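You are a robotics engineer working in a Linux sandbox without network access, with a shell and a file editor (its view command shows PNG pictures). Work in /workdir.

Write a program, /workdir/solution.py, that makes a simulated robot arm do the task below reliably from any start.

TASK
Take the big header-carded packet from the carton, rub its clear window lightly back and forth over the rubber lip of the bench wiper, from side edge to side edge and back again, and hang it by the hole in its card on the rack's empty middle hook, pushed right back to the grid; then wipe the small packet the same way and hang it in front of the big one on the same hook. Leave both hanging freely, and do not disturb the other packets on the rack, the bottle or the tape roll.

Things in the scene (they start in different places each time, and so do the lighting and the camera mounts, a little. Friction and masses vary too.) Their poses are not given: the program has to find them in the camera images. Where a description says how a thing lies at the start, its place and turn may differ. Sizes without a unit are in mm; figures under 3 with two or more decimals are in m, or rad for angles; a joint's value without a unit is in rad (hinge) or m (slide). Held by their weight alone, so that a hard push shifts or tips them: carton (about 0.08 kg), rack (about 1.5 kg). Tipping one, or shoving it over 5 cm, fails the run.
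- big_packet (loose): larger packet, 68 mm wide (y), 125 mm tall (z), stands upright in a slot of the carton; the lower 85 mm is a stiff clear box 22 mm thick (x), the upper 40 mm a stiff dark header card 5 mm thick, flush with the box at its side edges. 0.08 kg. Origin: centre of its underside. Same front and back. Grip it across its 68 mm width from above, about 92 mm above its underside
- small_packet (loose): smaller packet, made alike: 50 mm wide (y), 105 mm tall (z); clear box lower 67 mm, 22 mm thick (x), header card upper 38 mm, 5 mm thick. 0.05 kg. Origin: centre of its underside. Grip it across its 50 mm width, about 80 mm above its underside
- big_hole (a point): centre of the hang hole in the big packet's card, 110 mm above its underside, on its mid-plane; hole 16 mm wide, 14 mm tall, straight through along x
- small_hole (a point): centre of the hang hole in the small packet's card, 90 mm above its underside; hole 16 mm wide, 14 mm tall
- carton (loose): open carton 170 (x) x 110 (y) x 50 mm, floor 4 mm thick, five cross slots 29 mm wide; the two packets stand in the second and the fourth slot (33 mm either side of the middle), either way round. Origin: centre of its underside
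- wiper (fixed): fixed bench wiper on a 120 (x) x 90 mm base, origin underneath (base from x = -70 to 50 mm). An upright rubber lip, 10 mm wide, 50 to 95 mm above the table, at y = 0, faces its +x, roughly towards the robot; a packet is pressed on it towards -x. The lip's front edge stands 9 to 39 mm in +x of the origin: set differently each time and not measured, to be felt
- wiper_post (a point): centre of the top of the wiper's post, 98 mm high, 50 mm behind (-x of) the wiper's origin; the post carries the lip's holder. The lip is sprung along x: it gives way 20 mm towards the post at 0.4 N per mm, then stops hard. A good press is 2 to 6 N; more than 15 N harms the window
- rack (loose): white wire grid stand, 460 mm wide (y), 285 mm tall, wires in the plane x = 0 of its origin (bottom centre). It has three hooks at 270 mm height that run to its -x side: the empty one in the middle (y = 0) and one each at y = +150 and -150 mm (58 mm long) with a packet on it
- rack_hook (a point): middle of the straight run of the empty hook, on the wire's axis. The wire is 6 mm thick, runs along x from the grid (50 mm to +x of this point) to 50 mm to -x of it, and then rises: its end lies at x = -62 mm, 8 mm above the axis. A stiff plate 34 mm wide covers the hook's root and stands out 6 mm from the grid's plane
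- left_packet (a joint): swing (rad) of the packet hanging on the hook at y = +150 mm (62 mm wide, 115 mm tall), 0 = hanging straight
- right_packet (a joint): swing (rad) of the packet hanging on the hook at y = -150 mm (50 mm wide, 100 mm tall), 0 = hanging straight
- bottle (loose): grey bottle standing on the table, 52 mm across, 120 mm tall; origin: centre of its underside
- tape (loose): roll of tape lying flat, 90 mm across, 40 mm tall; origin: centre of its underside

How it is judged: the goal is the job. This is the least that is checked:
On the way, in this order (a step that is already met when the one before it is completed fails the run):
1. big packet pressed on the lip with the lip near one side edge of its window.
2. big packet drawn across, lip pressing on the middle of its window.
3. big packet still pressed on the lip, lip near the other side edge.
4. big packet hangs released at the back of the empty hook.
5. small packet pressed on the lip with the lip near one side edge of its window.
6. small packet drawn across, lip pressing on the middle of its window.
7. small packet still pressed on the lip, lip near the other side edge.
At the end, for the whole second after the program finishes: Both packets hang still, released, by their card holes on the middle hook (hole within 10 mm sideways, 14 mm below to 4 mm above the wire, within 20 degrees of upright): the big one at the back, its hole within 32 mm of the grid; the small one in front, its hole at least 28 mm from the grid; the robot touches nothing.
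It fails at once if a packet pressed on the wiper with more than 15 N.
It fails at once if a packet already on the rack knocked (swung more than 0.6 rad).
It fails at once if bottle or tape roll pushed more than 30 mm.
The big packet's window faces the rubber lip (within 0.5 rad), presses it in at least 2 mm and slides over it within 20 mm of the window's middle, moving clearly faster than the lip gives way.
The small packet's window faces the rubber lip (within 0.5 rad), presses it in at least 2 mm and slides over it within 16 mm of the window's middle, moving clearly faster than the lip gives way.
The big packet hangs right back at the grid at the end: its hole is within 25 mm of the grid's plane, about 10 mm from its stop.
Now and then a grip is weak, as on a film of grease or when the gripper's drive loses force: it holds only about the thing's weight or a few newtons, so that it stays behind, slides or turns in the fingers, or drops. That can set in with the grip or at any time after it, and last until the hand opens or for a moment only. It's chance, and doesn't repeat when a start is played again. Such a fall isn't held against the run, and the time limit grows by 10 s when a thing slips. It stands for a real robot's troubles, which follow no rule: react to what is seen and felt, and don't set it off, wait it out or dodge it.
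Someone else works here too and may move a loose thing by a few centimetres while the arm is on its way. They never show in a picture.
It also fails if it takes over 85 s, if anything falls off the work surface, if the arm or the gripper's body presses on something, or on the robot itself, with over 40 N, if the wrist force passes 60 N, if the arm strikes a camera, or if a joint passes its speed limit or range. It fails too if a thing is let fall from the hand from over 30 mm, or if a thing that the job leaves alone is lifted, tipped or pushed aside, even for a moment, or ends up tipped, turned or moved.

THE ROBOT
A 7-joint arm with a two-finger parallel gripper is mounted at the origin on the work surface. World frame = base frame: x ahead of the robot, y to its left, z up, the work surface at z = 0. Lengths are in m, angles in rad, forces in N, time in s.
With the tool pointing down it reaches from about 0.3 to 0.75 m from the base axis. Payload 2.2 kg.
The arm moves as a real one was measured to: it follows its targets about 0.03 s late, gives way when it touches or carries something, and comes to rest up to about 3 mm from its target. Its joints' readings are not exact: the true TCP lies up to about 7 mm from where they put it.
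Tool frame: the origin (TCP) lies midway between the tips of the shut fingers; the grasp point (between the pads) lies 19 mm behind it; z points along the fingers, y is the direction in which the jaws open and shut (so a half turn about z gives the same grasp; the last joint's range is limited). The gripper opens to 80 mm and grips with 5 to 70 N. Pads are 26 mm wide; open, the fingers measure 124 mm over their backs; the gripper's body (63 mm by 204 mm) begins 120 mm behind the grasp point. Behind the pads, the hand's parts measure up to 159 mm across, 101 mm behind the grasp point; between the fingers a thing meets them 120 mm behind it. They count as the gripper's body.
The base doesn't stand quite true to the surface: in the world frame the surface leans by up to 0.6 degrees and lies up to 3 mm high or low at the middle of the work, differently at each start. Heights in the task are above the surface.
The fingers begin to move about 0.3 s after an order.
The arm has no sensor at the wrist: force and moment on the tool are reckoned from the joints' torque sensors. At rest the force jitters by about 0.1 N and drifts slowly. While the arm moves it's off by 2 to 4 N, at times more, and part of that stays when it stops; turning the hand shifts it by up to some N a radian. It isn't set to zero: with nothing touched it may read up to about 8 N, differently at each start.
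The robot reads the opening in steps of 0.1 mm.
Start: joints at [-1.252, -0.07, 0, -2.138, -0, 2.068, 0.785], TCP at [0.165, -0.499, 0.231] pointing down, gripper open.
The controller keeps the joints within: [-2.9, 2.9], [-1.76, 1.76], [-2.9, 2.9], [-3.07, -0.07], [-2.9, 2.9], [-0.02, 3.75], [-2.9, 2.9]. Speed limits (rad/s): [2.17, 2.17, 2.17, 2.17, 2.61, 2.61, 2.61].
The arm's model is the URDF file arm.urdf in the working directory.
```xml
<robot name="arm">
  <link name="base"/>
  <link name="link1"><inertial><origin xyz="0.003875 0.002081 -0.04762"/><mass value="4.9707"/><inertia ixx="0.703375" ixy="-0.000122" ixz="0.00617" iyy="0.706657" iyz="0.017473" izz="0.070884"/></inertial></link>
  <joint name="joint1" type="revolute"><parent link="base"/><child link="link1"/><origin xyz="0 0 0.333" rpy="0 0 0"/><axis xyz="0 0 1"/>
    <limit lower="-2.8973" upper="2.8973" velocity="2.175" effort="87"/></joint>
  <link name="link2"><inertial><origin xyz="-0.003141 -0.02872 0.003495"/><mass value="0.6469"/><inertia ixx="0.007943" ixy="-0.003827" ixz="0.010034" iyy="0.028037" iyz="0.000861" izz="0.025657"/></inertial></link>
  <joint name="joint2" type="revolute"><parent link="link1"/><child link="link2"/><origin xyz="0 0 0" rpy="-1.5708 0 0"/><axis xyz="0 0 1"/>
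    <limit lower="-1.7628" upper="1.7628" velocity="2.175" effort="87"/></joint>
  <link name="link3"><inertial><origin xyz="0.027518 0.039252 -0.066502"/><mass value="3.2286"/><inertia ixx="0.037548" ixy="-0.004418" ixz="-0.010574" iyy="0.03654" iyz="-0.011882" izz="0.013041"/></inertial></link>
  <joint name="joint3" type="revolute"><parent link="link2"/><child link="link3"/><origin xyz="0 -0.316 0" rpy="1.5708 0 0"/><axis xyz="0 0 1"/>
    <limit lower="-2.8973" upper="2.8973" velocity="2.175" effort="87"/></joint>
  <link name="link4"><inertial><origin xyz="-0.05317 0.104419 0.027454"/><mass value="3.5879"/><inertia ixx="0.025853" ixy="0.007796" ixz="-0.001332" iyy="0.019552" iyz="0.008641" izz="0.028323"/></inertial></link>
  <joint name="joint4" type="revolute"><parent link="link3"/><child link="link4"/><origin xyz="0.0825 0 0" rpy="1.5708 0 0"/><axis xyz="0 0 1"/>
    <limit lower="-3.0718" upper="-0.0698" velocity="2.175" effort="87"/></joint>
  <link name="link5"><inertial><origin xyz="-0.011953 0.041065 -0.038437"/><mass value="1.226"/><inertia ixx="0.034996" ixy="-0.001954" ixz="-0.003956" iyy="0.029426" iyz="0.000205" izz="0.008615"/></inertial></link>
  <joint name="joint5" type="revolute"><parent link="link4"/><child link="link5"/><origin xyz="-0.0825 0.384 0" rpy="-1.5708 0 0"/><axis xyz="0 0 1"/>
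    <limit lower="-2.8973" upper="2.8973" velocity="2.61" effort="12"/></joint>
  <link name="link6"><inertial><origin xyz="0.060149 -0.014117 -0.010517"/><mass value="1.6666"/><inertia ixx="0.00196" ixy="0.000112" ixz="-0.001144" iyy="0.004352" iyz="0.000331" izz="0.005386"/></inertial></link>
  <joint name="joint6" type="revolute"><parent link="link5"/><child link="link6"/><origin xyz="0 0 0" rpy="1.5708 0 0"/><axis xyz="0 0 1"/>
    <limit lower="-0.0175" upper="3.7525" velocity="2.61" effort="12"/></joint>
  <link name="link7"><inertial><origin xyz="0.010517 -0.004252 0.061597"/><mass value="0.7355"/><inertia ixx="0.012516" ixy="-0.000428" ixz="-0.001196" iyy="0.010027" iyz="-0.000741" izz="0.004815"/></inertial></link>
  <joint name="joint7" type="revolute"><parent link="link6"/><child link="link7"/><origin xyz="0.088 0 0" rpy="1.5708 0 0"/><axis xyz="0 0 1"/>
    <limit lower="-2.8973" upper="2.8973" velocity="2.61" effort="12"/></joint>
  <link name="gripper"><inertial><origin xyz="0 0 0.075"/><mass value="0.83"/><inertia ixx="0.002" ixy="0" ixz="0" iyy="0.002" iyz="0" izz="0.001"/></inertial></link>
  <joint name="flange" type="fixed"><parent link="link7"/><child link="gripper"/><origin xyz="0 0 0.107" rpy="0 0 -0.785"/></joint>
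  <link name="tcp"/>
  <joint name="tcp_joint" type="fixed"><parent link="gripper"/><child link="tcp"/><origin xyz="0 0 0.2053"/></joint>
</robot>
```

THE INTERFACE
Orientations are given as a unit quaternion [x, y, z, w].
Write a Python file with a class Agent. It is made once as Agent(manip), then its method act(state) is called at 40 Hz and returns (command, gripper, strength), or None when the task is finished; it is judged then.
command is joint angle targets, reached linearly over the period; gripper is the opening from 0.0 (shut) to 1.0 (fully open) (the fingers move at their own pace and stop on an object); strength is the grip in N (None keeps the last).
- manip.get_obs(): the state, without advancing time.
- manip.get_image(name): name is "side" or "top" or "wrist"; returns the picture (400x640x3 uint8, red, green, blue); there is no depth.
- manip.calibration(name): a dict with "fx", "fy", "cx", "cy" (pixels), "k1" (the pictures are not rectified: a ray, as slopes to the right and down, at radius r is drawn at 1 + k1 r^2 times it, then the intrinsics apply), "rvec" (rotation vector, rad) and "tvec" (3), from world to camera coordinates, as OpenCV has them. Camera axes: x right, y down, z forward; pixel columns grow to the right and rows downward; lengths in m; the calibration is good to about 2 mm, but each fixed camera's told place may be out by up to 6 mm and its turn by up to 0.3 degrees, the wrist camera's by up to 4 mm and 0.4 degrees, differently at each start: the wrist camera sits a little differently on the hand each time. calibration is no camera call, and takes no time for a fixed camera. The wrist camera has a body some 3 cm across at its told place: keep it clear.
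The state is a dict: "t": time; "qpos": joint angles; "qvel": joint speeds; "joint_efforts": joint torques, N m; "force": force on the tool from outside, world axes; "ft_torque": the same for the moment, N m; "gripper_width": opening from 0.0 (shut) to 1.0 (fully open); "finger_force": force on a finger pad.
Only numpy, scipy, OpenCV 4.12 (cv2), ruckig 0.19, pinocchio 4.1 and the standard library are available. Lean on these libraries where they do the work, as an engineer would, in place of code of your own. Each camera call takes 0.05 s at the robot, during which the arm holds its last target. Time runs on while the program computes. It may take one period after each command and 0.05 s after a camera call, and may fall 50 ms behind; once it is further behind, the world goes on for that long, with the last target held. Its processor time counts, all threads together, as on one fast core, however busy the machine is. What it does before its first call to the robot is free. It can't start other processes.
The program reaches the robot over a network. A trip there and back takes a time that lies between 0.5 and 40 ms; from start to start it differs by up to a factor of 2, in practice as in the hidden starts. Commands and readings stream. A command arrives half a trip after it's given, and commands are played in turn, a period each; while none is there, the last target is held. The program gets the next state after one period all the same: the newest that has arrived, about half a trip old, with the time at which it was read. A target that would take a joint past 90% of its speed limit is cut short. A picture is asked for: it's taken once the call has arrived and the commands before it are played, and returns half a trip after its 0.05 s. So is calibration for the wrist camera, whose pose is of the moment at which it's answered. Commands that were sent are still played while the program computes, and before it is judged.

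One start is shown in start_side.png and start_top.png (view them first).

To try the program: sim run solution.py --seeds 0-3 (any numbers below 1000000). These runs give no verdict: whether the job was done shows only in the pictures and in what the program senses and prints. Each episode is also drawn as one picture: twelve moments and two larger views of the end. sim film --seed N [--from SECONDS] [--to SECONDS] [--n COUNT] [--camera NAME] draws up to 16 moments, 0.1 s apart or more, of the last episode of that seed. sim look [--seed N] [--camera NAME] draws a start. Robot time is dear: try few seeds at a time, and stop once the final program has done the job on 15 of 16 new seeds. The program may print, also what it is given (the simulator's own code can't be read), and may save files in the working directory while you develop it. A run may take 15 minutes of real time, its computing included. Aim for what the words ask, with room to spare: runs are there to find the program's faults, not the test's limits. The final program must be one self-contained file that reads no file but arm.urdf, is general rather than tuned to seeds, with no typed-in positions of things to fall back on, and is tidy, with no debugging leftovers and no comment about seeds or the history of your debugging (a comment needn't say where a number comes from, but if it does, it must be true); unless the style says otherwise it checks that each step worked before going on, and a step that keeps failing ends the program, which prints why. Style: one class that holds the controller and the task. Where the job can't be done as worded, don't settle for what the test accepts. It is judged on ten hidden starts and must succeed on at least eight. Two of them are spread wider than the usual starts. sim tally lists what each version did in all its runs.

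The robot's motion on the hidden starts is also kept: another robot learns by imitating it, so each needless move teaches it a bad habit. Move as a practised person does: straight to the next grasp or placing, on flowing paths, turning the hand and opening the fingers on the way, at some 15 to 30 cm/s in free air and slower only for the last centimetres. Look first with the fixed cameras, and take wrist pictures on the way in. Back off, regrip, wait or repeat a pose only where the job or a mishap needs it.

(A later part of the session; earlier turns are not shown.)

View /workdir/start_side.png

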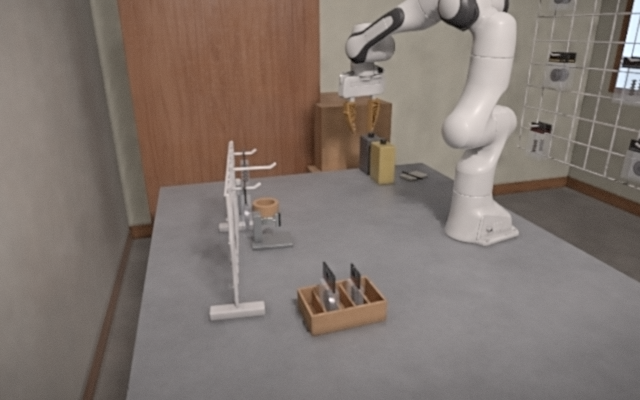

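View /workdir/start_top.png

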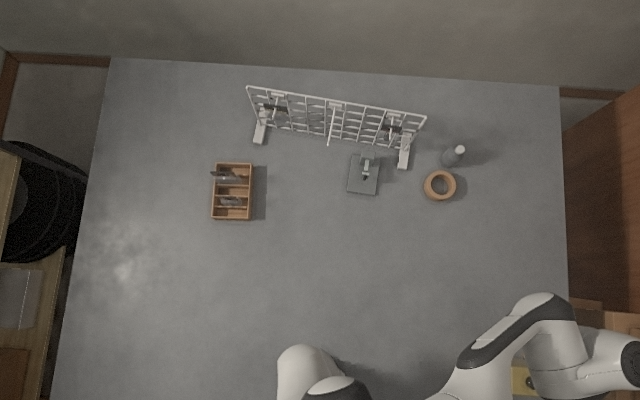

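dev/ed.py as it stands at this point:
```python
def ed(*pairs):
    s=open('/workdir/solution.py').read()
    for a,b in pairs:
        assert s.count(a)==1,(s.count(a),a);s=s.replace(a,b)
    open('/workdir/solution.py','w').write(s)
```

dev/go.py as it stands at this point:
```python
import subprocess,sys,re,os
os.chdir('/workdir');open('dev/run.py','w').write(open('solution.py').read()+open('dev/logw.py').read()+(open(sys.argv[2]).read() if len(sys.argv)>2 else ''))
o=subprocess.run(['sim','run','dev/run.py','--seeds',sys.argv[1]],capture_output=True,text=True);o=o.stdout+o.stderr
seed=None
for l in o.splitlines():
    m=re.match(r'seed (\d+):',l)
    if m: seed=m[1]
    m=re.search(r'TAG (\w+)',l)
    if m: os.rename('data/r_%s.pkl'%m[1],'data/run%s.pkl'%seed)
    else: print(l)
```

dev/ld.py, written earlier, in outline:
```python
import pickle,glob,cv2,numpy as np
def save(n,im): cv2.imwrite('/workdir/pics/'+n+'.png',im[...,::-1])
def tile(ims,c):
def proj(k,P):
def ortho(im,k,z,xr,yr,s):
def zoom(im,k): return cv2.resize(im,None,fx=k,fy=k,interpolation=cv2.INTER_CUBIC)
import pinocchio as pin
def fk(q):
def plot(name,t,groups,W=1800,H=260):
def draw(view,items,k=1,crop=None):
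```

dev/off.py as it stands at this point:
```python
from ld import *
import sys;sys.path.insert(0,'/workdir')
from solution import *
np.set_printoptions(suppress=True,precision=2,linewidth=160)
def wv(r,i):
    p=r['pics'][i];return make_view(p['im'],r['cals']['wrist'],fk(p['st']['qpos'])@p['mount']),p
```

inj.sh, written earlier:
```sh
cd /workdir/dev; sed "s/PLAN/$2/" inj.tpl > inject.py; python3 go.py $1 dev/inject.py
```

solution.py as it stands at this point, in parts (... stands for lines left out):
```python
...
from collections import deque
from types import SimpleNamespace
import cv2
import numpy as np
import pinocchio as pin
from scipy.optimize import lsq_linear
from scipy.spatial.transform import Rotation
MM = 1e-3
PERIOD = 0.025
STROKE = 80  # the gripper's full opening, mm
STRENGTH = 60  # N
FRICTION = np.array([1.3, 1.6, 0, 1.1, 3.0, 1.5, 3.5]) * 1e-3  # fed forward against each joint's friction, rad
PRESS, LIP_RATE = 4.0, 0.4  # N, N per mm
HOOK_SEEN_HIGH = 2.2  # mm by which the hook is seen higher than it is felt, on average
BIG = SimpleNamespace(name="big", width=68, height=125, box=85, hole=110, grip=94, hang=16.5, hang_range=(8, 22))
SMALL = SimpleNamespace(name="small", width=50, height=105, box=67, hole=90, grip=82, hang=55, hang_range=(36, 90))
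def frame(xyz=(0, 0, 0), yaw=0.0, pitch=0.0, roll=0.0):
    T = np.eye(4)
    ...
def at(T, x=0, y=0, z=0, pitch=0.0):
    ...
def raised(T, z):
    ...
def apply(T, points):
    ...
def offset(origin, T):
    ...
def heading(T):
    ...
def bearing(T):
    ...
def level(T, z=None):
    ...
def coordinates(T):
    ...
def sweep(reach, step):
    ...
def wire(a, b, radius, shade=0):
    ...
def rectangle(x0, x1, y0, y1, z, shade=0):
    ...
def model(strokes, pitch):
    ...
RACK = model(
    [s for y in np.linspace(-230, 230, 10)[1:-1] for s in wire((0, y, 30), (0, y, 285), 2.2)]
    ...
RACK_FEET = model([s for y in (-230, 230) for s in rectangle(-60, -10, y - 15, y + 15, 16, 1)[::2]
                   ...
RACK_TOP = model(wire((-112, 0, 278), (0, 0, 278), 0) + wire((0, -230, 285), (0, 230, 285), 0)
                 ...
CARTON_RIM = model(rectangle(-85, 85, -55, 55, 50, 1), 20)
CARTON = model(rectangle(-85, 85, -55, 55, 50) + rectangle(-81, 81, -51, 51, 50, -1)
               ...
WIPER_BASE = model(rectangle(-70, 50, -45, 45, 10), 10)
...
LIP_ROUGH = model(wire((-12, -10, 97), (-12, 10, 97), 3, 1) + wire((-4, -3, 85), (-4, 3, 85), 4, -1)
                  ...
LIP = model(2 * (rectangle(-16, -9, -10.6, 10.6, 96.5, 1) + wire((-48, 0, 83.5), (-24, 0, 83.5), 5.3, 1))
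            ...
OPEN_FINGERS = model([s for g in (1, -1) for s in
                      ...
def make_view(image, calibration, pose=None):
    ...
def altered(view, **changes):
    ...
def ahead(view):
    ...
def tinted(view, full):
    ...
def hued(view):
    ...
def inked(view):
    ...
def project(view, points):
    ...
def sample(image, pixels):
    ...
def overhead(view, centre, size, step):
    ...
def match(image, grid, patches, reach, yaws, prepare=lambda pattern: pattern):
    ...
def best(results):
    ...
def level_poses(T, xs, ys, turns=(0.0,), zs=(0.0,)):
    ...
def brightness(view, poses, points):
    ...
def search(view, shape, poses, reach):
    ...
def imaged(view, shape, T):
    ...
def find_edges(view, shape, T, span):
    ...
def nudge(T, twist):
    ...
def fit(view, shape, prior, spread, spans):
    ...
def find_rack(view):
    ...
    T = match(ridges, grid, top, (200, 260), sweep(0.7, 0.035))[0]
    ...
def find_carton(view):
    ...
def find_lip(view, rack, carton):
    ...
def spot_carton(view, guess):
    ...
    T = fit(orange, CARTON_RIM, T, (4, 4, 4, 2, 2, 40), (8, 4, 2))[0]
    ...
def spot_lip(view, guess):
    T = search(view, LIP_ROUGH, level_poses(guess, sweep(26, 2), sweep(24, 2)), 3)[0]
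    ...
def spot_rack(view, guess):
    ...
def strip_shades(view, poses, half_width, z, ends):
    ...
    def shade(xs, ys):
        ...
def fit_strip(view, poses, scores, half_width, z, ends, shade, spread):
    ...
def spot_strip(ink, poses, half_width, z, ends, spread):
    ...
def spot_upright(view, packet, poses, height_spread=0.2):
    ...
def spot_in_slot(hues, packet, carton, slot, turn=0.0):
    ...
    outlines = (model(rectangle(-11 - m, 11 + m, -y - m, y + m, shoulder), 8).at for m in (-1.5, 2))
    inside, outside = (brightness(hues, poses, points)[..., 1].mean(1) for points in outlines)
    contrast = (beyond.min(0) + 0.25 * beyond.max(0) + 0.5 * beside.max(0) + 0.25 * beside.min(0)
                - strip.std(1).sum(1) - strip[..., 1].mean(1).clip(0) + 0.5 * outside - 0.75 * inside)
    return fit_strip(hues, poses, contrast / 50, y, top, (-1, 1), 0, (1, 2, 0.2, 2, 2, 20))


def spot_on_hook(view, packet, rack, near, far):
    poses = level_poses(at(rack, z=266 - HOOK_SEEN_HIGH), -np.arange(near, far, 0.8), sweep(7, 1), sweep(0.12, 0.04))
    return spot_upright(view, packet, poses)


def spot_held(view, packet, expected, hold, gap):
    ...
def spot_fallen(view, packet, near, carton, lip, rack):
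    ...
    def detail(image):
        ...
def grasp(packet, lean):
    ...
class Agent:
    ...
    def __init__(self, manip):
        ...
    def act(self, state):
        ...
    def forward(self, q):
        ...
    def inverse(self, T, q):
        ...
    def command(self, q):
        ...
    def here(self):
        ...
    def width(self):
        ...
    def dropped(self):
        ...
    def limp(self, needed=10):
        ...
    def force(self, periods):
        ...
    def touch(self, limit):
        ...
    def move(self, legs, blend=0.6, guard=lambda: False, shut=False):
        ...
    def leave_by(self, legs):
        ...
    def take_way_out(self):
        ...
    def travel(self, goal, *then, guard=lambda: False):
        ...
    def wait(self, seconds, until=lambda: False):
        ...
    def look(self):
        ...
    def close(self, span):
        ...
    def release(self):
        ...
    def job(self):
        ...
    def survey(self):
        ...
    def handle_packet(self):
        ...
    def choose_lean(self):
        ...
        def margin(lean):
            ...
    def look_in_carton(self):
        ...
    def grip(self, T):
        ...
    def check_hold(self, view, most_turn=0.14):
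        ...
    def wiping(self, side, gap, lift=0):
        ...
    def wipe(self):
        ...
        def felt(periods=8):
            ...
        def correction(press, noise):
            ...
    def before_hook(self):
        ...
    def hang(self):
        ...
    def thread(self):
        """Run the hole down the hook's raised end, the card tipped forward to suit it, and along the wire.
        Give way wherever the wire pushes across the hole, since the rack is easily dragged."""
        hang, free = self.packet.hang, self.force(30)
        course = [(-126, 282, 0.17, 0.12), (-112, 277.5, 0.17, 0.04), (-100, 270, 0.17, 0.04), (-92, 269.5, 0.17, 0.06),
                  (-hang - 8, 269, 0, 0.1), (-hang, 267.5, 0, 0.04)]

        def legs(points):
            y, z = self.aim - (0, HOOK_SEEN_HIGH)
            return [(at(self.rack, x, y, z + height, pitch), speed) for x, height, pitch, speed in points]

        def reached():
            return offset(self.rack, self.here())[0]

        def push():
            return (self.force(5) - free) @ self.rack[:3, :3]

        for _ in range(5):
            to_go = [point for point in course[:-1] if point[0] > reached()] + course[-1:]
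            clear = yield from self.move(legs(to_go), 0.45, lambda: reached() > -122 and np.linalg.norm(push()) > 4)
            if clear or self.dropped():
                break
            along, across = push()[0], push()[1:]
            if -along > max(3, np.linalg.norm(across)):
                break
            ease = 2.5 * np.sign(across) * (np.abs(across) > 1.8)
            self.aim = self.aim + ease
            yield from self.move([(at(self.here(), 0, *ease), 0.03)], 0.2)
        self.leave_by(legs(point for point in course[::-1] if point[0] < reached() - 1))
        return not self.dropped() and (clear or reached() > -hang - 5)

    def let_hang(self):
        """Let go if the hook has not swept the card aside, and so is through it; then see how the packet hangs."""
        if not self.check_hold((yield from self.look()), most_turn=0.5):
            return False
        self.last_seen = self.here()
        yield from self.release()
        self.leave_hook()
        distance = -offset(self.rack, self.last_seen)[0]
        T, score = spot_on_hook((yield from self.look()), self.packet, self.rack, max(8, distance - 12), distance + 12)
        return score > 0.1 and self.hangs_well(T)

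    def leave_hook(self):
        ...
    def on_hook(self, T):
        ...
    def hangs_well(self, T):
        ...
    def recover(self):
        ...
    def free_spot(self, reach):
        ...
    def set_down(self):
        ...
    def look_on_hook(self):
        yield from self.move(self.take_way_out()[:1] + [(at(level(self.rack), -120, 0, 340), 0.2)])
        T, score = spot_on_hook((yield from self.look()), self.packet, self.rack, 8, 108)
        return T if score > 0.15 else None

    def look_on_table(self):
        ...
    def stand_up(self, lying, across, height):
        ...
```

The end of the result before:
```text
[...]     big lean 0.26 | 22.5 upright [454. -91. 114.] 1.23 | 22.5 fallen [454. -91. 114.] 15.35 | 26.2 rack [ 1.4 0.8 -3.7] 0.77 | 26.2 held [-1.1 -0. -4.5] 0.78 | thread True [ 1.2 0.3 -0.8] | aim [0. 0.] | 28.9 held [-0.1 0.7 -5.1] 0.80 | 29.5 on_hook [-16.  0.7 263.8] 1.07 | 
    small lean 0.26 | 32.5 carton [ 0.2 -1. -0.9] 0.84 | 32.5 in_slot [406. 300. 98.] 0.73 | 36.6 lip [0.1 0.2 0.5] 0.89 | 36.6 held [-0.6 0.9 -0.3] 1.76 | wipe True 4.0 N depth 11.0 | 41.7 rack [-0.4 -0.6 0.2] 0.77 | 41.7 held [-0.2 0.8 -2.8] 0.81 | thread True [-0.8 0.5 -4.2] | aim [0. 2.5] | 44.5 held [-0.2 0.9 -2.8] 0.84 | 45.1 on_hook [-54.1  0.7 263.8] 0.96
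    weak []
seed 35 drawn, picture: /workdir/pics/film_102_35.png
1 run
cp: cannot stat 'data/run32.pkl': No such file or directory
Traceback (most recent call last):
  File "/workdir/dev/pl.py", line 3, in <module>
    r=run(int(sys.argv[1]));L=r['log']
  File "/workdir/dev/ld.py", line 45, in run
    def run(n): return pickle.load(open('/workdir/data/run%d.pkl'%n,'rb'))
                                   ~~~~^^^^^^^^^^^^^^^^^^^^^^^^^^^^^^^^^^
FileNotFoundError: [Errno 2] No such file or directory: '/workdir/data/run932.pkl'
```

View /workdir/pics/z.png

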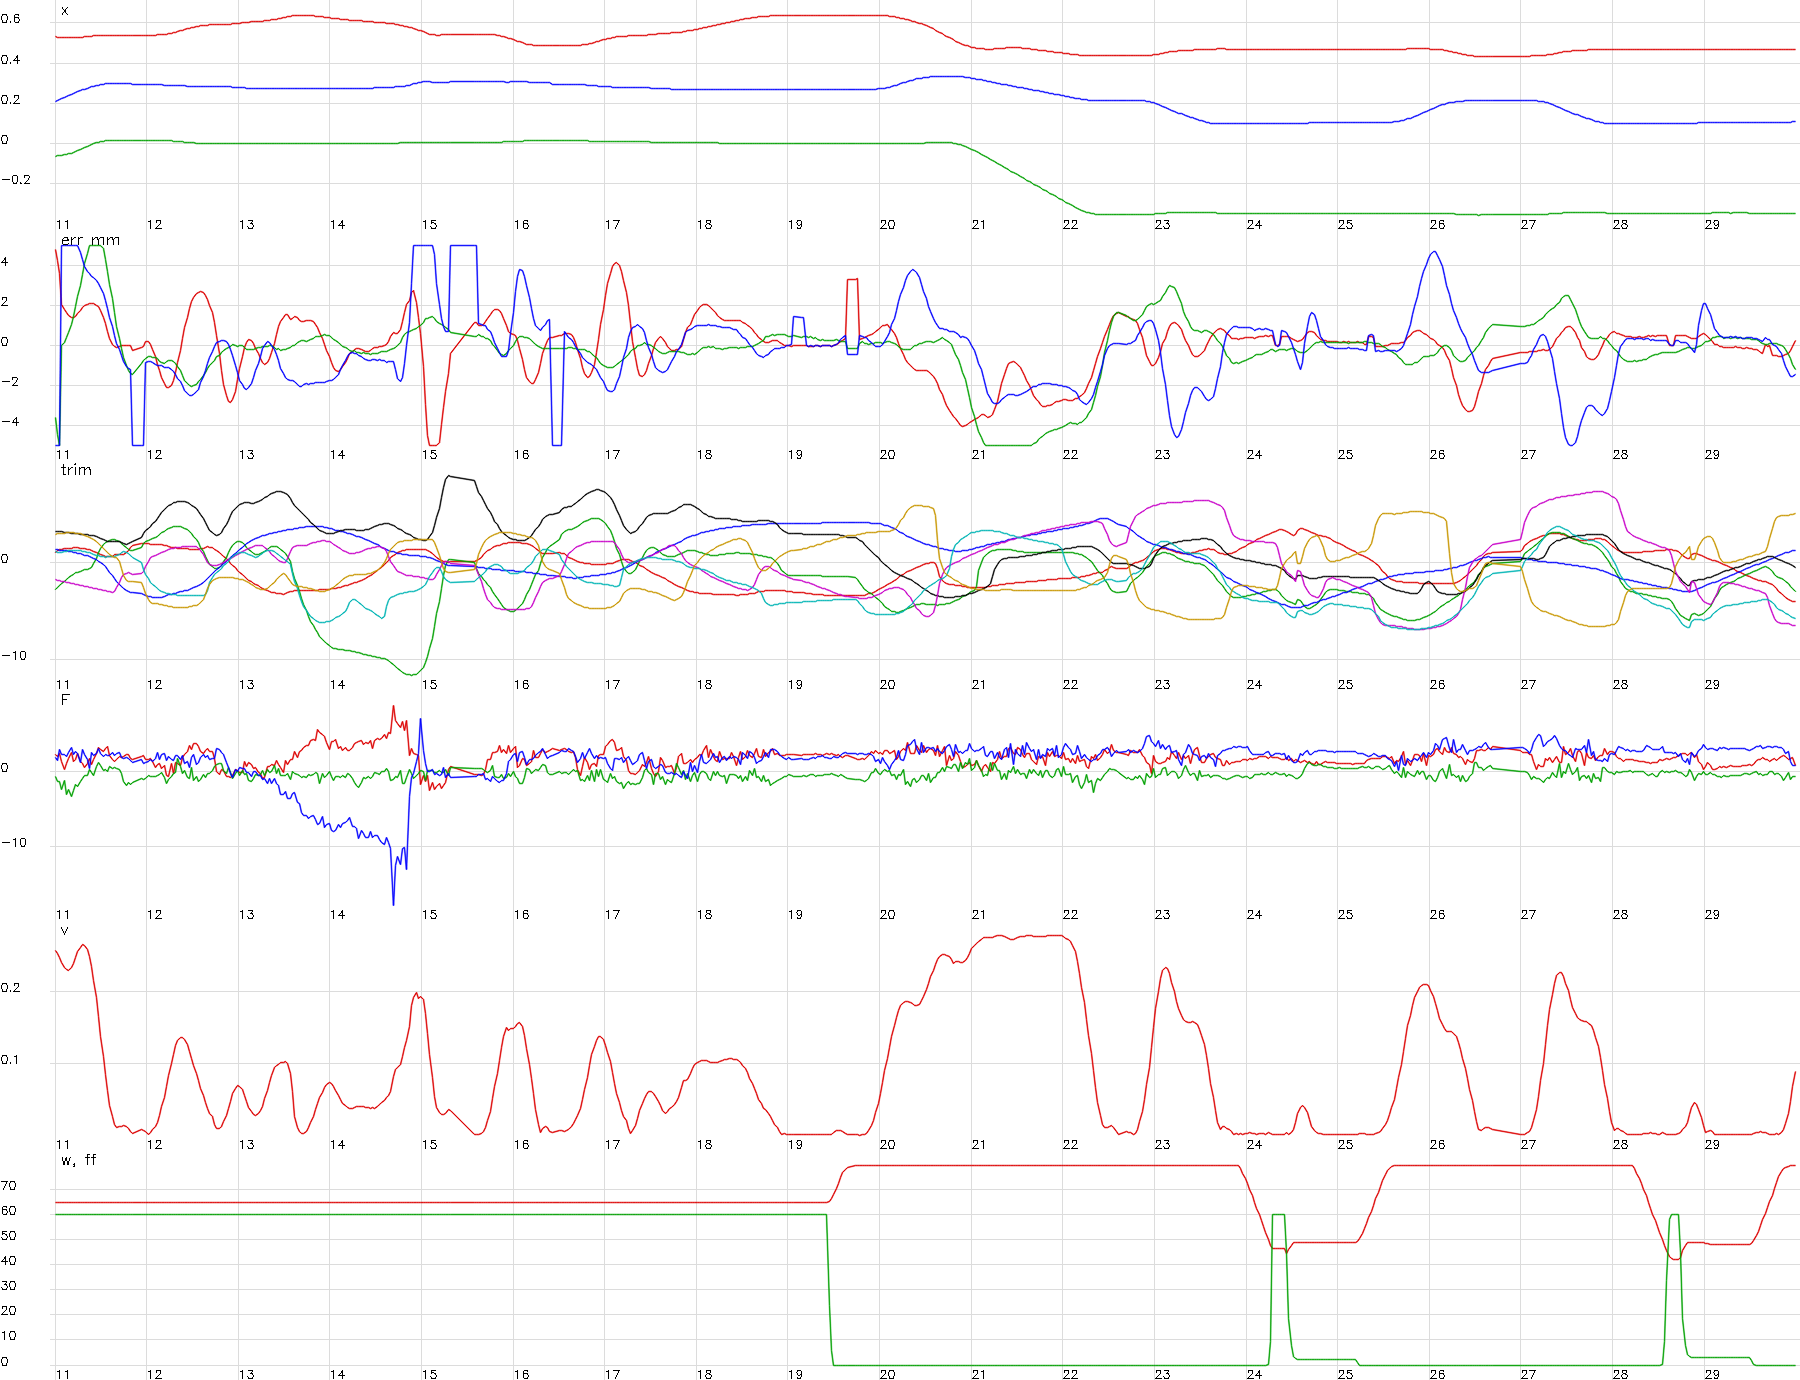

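```bash
cd /workdir/dev; cat > e15.py <<'E'
from ed import ed
ed(('(-126, 282, 0.17, 0.12), (-112, 277.5, 0.17, 0.04), (-100, 270, 0.17, 0.04)','(-126, 284, 0.17, 0.12), (-112, 279.5, 0.17, 0.04), (-100, 271, 0.17, 0.04)'),
('''            if -along > max(3, np.linalg.norm(across)):
                break
            ease = 2.5 * np.sign(across) * (np.abs(across) > 1.8)
            self.aim = self.aim + ease
''','''            ease = 2.5 * np.sign(across) * (np.abs(across) > 1.8)
            if -along > max(3, np.linalg.norm(across)):
                # Stopped by the hook's tip: a hole that is too high slides on, so this one was probably too low.
                self.aim = self.aim + (ease[0], 4 * (reached() < -100))
                break
            self.aim = self.aim + ease
'''))
E
python3 e15.py; sed "s/PLAN/[(0,-8),(0,-4)]/" aim.tpl > inject.py; python3 go.py 36 dev/inject.py; bash inj.sh 37 "[('thread','big',1.4,'open'),('thread','small',1.0,'weak')]" 2>&1 | head -0; sed -i "s/            if kind == 'drop'/            if kind == 'open' and st['t'] < s.t0 + 0.9: g = 1.0\n            if kind == 'drop'/" inj.tpl; python3 go.py 38-41
```

```text
seed 36: ran (34.95 s, 0.23 s of it while the program computed)
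  peaks (forces smoothed over 0.04 s; joint_speed as a share of its limit): {'wrist_N': 6.97, 'joint_speed': 0.52}
  printed:
    Both packets are wiped and hung.
    
    big lean 0.41 | 2.6 carton [ 2.9 -3.  4. ] 0.77 | 2.6 in_slot [ 482. -403.  98.] 0.62 | 2.6 in_slot [ 547. -396. 118.] 0.45 | 2.6 in_slot [ 556. -403.  98.] 0.09 | 2.6 in_slot [ 547. -396. 118.] 0.45 | 7.4 lip [-7.3 -2.9 -0.7] 0.83 | 7.4 held [-0.3 0.4 0.4] 0.59 | wipe True 4.3 N depth 11.0 | 12.6 rack [5.7 1.9 1.1] 0.81 | 12.6 held [ 0.  0.4 -1.4] 0.55 | thread True [-0.9 -0.5 6.6] | aim [ 0. -3.] | 16.4 held [-0.  0.3 1.1] 0.85 | 17.0 on_hook [-16.9 -2. 263.8] 0.72 | 
    small lean 0.41 | 20.2 carton [-0.6 -0.4 -0.1] 0.78 | 20.2 in_slot [ 482. -403.  98.] 0.68 | 25.0 lip [-0.1 0. -1. ] 0.82 | 25.0 held [-0.4 0. -0.9] 0.90 | wipe True 4.0 N depth 11.0 | 29.8 rack [ 0.9 -0.1 0.7] 0.83 | 29.8 held [ 0.  0.4 -1.8] 0.73 | thread True [ 1.3 -0.6 -1.1] | aim [ 0. -4.] | 32.1 held [ 0. -0. -2.8] 0.92 | 32.6 on_hook [-55.1 -0.4 263.8] 0.79
    weak []
seed 36 drawn, picture: /workdir/pics/film_103_36.png
1 run
seed 38: ran (33.17 s, 0.42 s of it while the program computed)
  peaks (forces smoothed over 0.04 s; joint_speed as a share of its limit): {'wrist_N': 6.02, 'joint_speed': 0.51}; upsets: ['rack was moved 34 mm at 6.1 s']
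  printed:
    Both packets are wiped and hung.
    
    big lean 0.26 | 2.3 carton [ -4.4 -10.9  6.5] 0.81 | 2.3 in_slot [ 465. -342. 101.] 0.39 | 2.3 in_slot [ 526. -337. 121.] 0.15 | 2.3 in_slot [ 530. -347. 101.] 0.70 | 2.3 in_slot [ 466. -332. 121.] 0.81 | 2.3 in_slot [ 466. -332. 121.] 0.81 | 6.5 lip [ 2.4 9.7 -0.6] 0.91 | 6.5 held [-0. -0.2 -1.4] 0.92 | wipe True 4.2 N depth 11.0 | 11.8 rack [ -0.4 -43.8 -0.6] 0.79 | 11.8 held [ 0.1 -0.2 -1.4] 0.93 | 12.8 rack [-0.1 -0.2 -0.5] 0.75 | 12.8 held [ 0.1 -0.2 -1.3] 0.99 | thread True [-0.1 1.5 0.2] | 15.4 held [ 0.2 -0.4 -0.9] 1.12 | 16.0 on_hook [-16.2 -0.3 263.8] 0.79 | 
    small lean 0.26 | 18.5 carton [-0.3 -0.4 -0.5] 0.80 | 18.5 in_slot [ 529. -347. 100.] 0.81 | 23.0 lip [ 0.1 -0.1 -0.2] 0.88 | 23.0 held [-0.3 0.1 -1.6] 1.03 | wipe True 4.4 N depth 11.0 | 28.0 rack [ 0.1 -0.4 -0.3] 0.75 | 28.0 held [-0.  0. -1.9] 0.96 | thread True [-1.3 0.6 -0.3] | 30.3 held [ 0. -0.1 -1.5] 1.06 | 30.9 on_hook [-54.6 -0.8 263.8] 0.82
    weak []
seed 39: ran (32.82 s, 0.26 s of it while the program computed)
  peaks (forces smoothed over 0.04 s; joint_speed as a share of its limit): {'wrist_N': 5.27, 'joint_speed': 0.55}
  printed:
    Both packets are wiped and hung.
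    
    big lean 0.41 | 3.9 carton [2.3 3.8 6.2] 0.79 | 3.9 in_slot [354. 248. 100.] 0.87 | 3.9 in_slot [420. 238. 120.] 0.62 | 3.9 in_slot [425. 228. 100.] 0.32 | 3.9 in_slot [420. 238. 120.] 0.62 | 7.9 lip [-0.8 2.4 -0.6] 0.89 | 7.9 held [ 0.7 -0.1 -0.6] 1.32 | wipe True 4.0 N depth 11.0 | 13.0 rack [3. 2.6 0.1] 0.80 | 13.0 held [ 0. -0.1 -0.4] 1.27 | thread True [-0.7 -1.2 0.4] | 15.7 held [-0. -0.1 -0.4] 1.14 | 16.4 on_hook [-16.8 -0.6 263.8] 0.90 | 
    small lean 0.41 | 18.8 carton [ 0.2 -0.1 0.1] 0.80 | 18.8 in_slot [354. 247. 100.] 1.05 | 22.8 lip [ 0.1 0.5 -0.3] 0.92 | 22.8 held [-0.1 0.1 -2.8] 1.26 | wipe True 3.7 N depth 11.0 | 27.6 rack [-0.2 -0.3 -0.2] 0.78 | 27.6 held [-0.  0.1 -3.7] 1.20 | thread True [ 0.5 -0.2 -1.2] | 29.9 held [-0.  0.1 -3.3] 1.20 | 30.5 on_hook [-5.490e+01 1.000e-01 2.638e+02] 0.83
    weak []
seed 40: ran (33.06 s, 0.27 s of it while the program computed)
  peaks (forces smoothed over 0.04 s; joint_speed as a share of its limit): {'wrist_N': 5.11, 'joint_speed': 0.42}
  printed:
    Both packets are wiped and hung.
    
    big lean 0.26 | 3.7 carton [7.1 9.8 1.8] 0.84 | 3.7 in_slot [400. 185. 96.] 0.44 | 3.7 in_slot [468. 182. 96.] 0.68 | 3.7 in_slot [402. 194. 116.] 0.96 | 3.7 in_slot [402. 194. 116.] 0.96 | 7.6 lip [-7.4 -7.4 -1.4] 0.78 | 7.6 held [0.2 0.6 0.1] 2.29 | wipe True 3.9 N depth 11.0 | 13.1 rack [ 9.2 2.8 -2.9] 0.73 | 13.1 held [0.1 0.6 0.7] 2.60 | thread True [-1.2 -0.9 0.5] | 15.8 held [0.1 0.6 0.2] 2.65 | 16.4 on_hook [-16.8  0.9 263.8] 2.22 | 
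    small lean 0.26 | 18.8 carton [ 0.8 -0.8 0.2] 0.86 | 18.8 in_slot [469. 182. 96.] 1.04 | 22.8 lip [ 0.2 0. -1.4] 0.75 | 22.8 held [0.1 0.3 0.1] 2.22 | wipe True 3.7 N depth 11.0 | 27.8 rack [ 0.1 -0.3 0.5] 0.71 | 27.8 held [-0.1 0.6 -0.8] 2.38 | thread True [-1.5 1.1 -0.1] | 30.2 held [-0.1 0.5 -0.7] 2.29 | 30.8 on_hook [-55.  0.7 263.8] 1.97
    weak []
seed 41: ran (34.39 s, 0.3 s of it while the program computed)
  peaks (forces smoothed over 0.04 s; joint_speed as a share of its limit): {'wrist_N': 6.94, 'joint_speed': 0.52}; upsets: ['rack was moved 15 mm at 4.6 s']
  printed:
    Both packets are wiped and hung.
    
    big lean 0.26 | 3.9 carton [10.7 2.1 2.7] 0.84 | 3.9 in_slot [463. 215. 97.] 0.46 | 3.9 in_slot [533. 228. 97.] 0.62 | 3.9 in_slot [464. 224. 117.] 1.10 | 3.9 in_slot [464. 224. 117.] 1.10 | 8.0 lip [-7.6 4.7 -1.4] 0.83 | 8.0 held [ 0.6 0.2 -0.7] 1.14 | wipe True 4.3 N depth 11.0 | 13.5 rack [ 7. -22.4  1.5] 0.84 | 13.5 held [ 0.  0.2 -0.9] 1.15 | 14.2 rack [-0.2 -0.1 -0.1] 0.83 | 14.2 held [-0.  0.2 -0.7] 1.21 | thread True [-0.7 -1.  1.1] | 16.9 held [ 0.1 0.2 -0.7] 1.64 | 17.5 on_hook [-16.3  0.7 263.8] 1.30 | 
    small lean 0.26 | 19.8 carton [ 0.3 -0.6 -0.4] 0.85 | 19.8 in_slot [533. 226. 96.] 0.65 | 24.2 lip [ 0.  0.3 -1.8] 0.82 | 24.2 held [ 0.2 0.5 -0.7] 1.55 | wipe True 4.1 N depth 11.0 | 29.2 rack [-0.1 -0.2 0.3] 0.78 | 29.2 held [ 0.  0.5 -0.6] 1.42 | thread True [-0.9 -1. -0.5] | 31.5 held [-0.  0.5 -0.7] 1.42 | 32.1 on_hook [-54.7  0.3 263.8] 1.32
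    weak []
seed 38 drawn, picture: /workdir/pics/film_108_38.png
seed 39 drawn, picture: /workdir/pics/film_108_39.png
seed 40 drawn, picture: /workdir/pics/film_108_40.png
seed 41 drawn, picture: /workdir/pics/film_108_41.png
4 run
```

```bash
cd /workdir/dev; sed "s/PLAN/[('thread','big',1.3,'open'),('hang','small',0.6,'weak')]/" inj.tpl > inject.py; cat >> inject.py <<'E'
    tipped = False
    def free_spot(s, reach):
        T = super().free_spot(reach)
        if s.packet is SMALL and not s.tipped: s.tipped = True; return at(T, 30, 0, 8, -0.45) if False else at(T, 0, 0, 8, 0.5)
        return T
E
python3 go.py 42 dev/inject.py; python3 -c "
from ld import *
P=run(42)['pics'];print([round(p['st']['t'],1) for p in P])
save('a',tile([p['im'] for p in P[4:]],4))"
```

View /workdir/pics/a.png

```text
seed 42: ran (31.57 s, 1.35 s of it while the program computed)
  peaks (forces smoothed over 0.04 s; joint_speed as a share of its limit): {'wrist_N': 13.04, 'joint_speed': 0.56}
  printed:
    7.5 s: setting the big packet down to grip it afresh.
    inject ('thread', 'big', 1.3, 'open') 22.7
    24.1 s: setting the big packet down to grip it afresh.
    24.2 s: the big packet slipped out of the fingers.
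    Stopped: the big packet is nowhere to be seen.
    
    big lean 0.41 | 4.1 carton [1.2 2.4 8.7] 0.75 | 4.1 in_slot [413. 312. 103.] 0.78 | 4.1 in_slot [478. 321. 123.] 0.58 | 4.1 in_slot [478. 321. 123.] 0.58 | wipe False 0.0 N depth -5.2 | 8.9 held [-0.4 0. -4.7] 0.58 | 
    big lean 0.41 | 12.0 upright [392. 79. 119.] 0.85 | 12.0 fallen [392. 79. 119.] 11.56 | 16.2 lip [ 3.  1.1 -0.1] 0.85 | 16.2 held [-5. -0.1 -3.4] 1.19 | wipe True 3.8 N depth 11.0 | 21.4 rack [-0.4 0.8 -1.8] 0.74 | 21.4 held [ 0. -0. -3.4] 1.24 | thread True [ 1.2 -0.3 -1.1] | 24.1 held [ 7.6 -0.9 -31.5] 0.03 | 
    big lean 0.41 | 26.6 on_hook [-53.6 -5. 263.8] 0.02 | 28.0 upright [527. 114. 119.] -0.07 | 28.0 fallen [ 557. -210.  43.] 3.19 | 29.9 upright [495. 68. 118.] 0.01 | 29.9 fallen [513. 88. 43.] 3.20
    weak [7.3, 23.0]
seed 42 drawn, picture: /workdir/pics/film_109_42.png
1 run
[0.1, 0.1, 4.1, 8.9, 12.0, 16.2, 21.4, 24.1, 26.6, 28.0, 29.9]
```

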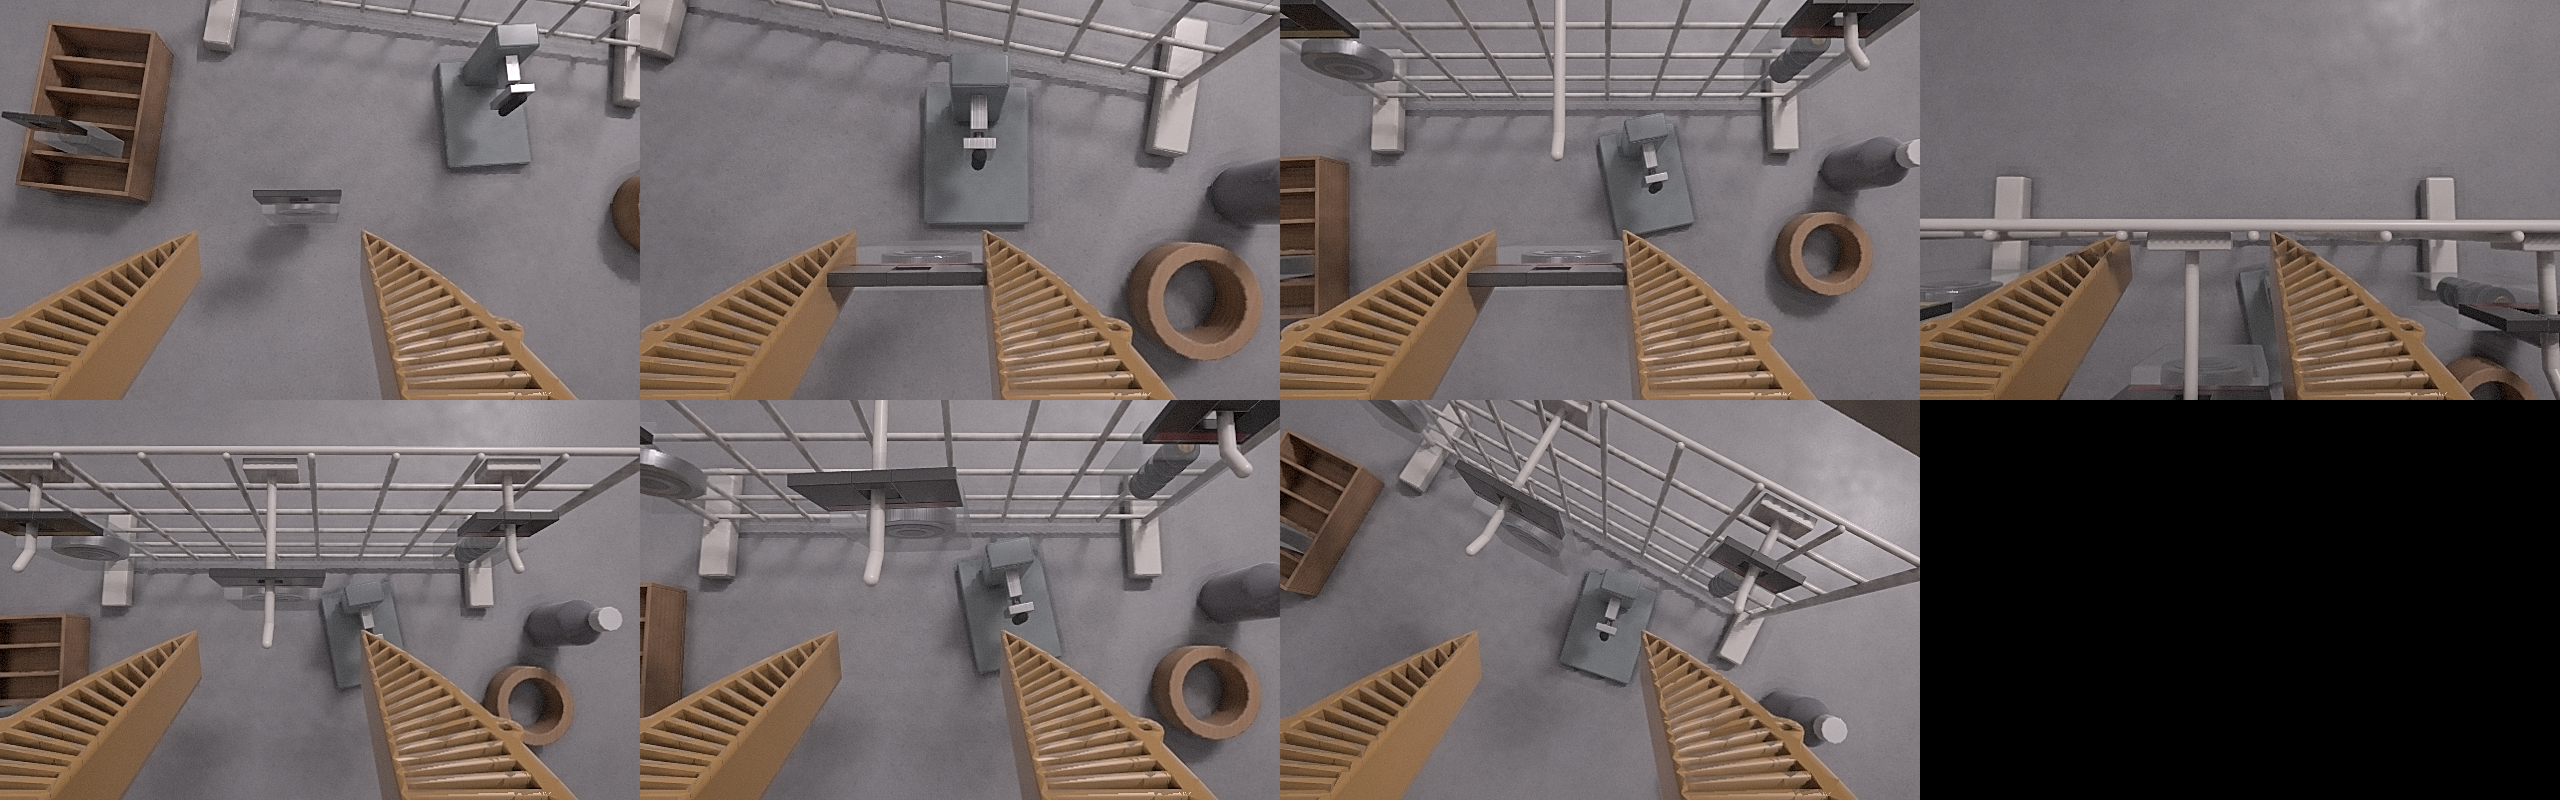

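```bash
cd /workdir/dev; cat > e16.py <<'E'
from ed import ed
ed(('''    poses = level_poses(at(rack, z=266 - HOOK_SEEN_HIGH), -np.arange(near, far, 0.8), sweep(7, 1), sweep(0.12, 0.04))
    return spot_upright(view, packet, poses)
''','''    """A packet hanging between near and far mm from the grid: its dark card cuts across the white wire."""
    ink, y, top = inked(view), packet.width / 2, packet.height - packet.hole
    poses = level_poses(at(rack, z=266 - HOOK_SEEN_HIGH), -np.arange(near, far, 0.8), sweep(7, 1), sweep(0.12, 0.04))
    strip, beside, beyond = strip_shades(ink, poses, y, top, (-1, 1))
    middle = brightness(ink, poses, np.array([(0, across, top) for across in sweep(10, 2)]) * MM)
    contrast = beyond.mean(0) + 0.5 * beside.max(0) + 0.25 * beside.min(0) - strip.std(1) - 2 * middle.std(1)
    return fit_strip(ink, poses, contrast / strip.mean(1).clip(50), y, top, (-1, 1), -1, (1, 2, 0.2, 2, 2, 20))
'''),
('''        T, score = spot_on_hook((yield from self.look()), self.packet, self.rack, 8, 108)
''','''        T, score = spot_on_hook((yield from self.look()), self.packet, self.rack, 8 if self.packet is BIG else 30, 108)
'''))
E
python3 e16.py; cat > t22.py <<'E'
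from off import *
pos=[];neg=[]
for n in list(range(2,18))+[20,21,22,23,24,26,27,28,29,30,31,32,33,34,35,36,38,39,40,41]:
  r=run(n);I=(6,11) if n<18 else [i for name,i,res in r['res'] if name=='spot_on_hook']
  for i,pk,a in zip(I,(BIG,SMALL),(17,55)):
    v,p=wv(r,i);T,g=spot_on_hook(v,pk,p['rack'],max(8,a-12),a+12);pos.append((g,offset(p['rack'],T)[0]+a,n))
    if pk is BIG: neg.append((spot_on_hook(v,SMALL,p['rack'],30,60)[1],n))
  if n>=18:
    v,p=wv(r,I[0]-2);neg.append((spot_on_hook(v,BIG,p['rack'],60,105)[1],n))
pos=np.array(pos);print(pos[np.argsort(pos[:,0])[:5]],pos[np.argsort(-abs(pos[:,1]))[:5]]);print(np.array(sorted(neg)[-6:]))
r=run(42)
for i in (8,9,10): v,p=wv(r,i);T,g=spot_on_hook(v,BIG,p['rack'],8,108);print(offset(p['rack'],T),g)
E
python3 t22.py
```

```text
[[ 0.41  0.73 32.  ]
 [ 0.46 -0.62 13.  ]
 [ 0.48 -0.21 13.  ]
 [ 0.56  0.05 32.  ]
 [ 0.59  0.87 15.  ]] [[ 0.68 -3.86 24.  ]
 [ 1.05  3.56  4.  ]
 [ 1.38  2.09  7.  ]
 [ 1.59 -1.69  9.  ]
 [ 1.64 -1.67  6.  ]]
[[ 0.12 34.  ]
 [ 0.12 26.  ]
 [ 0.12 38.  ]
 [ 0.15 32.  ]
 [ 0.16 30.  ]
 [ 0.3  11.  ]]
[-68.12  -5.14 263.8 ] 0.12399651
[-107.24   -5.34  263.8 ] 0.089347154
[-69.44   7.   263.8 ] 0.32421008
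```

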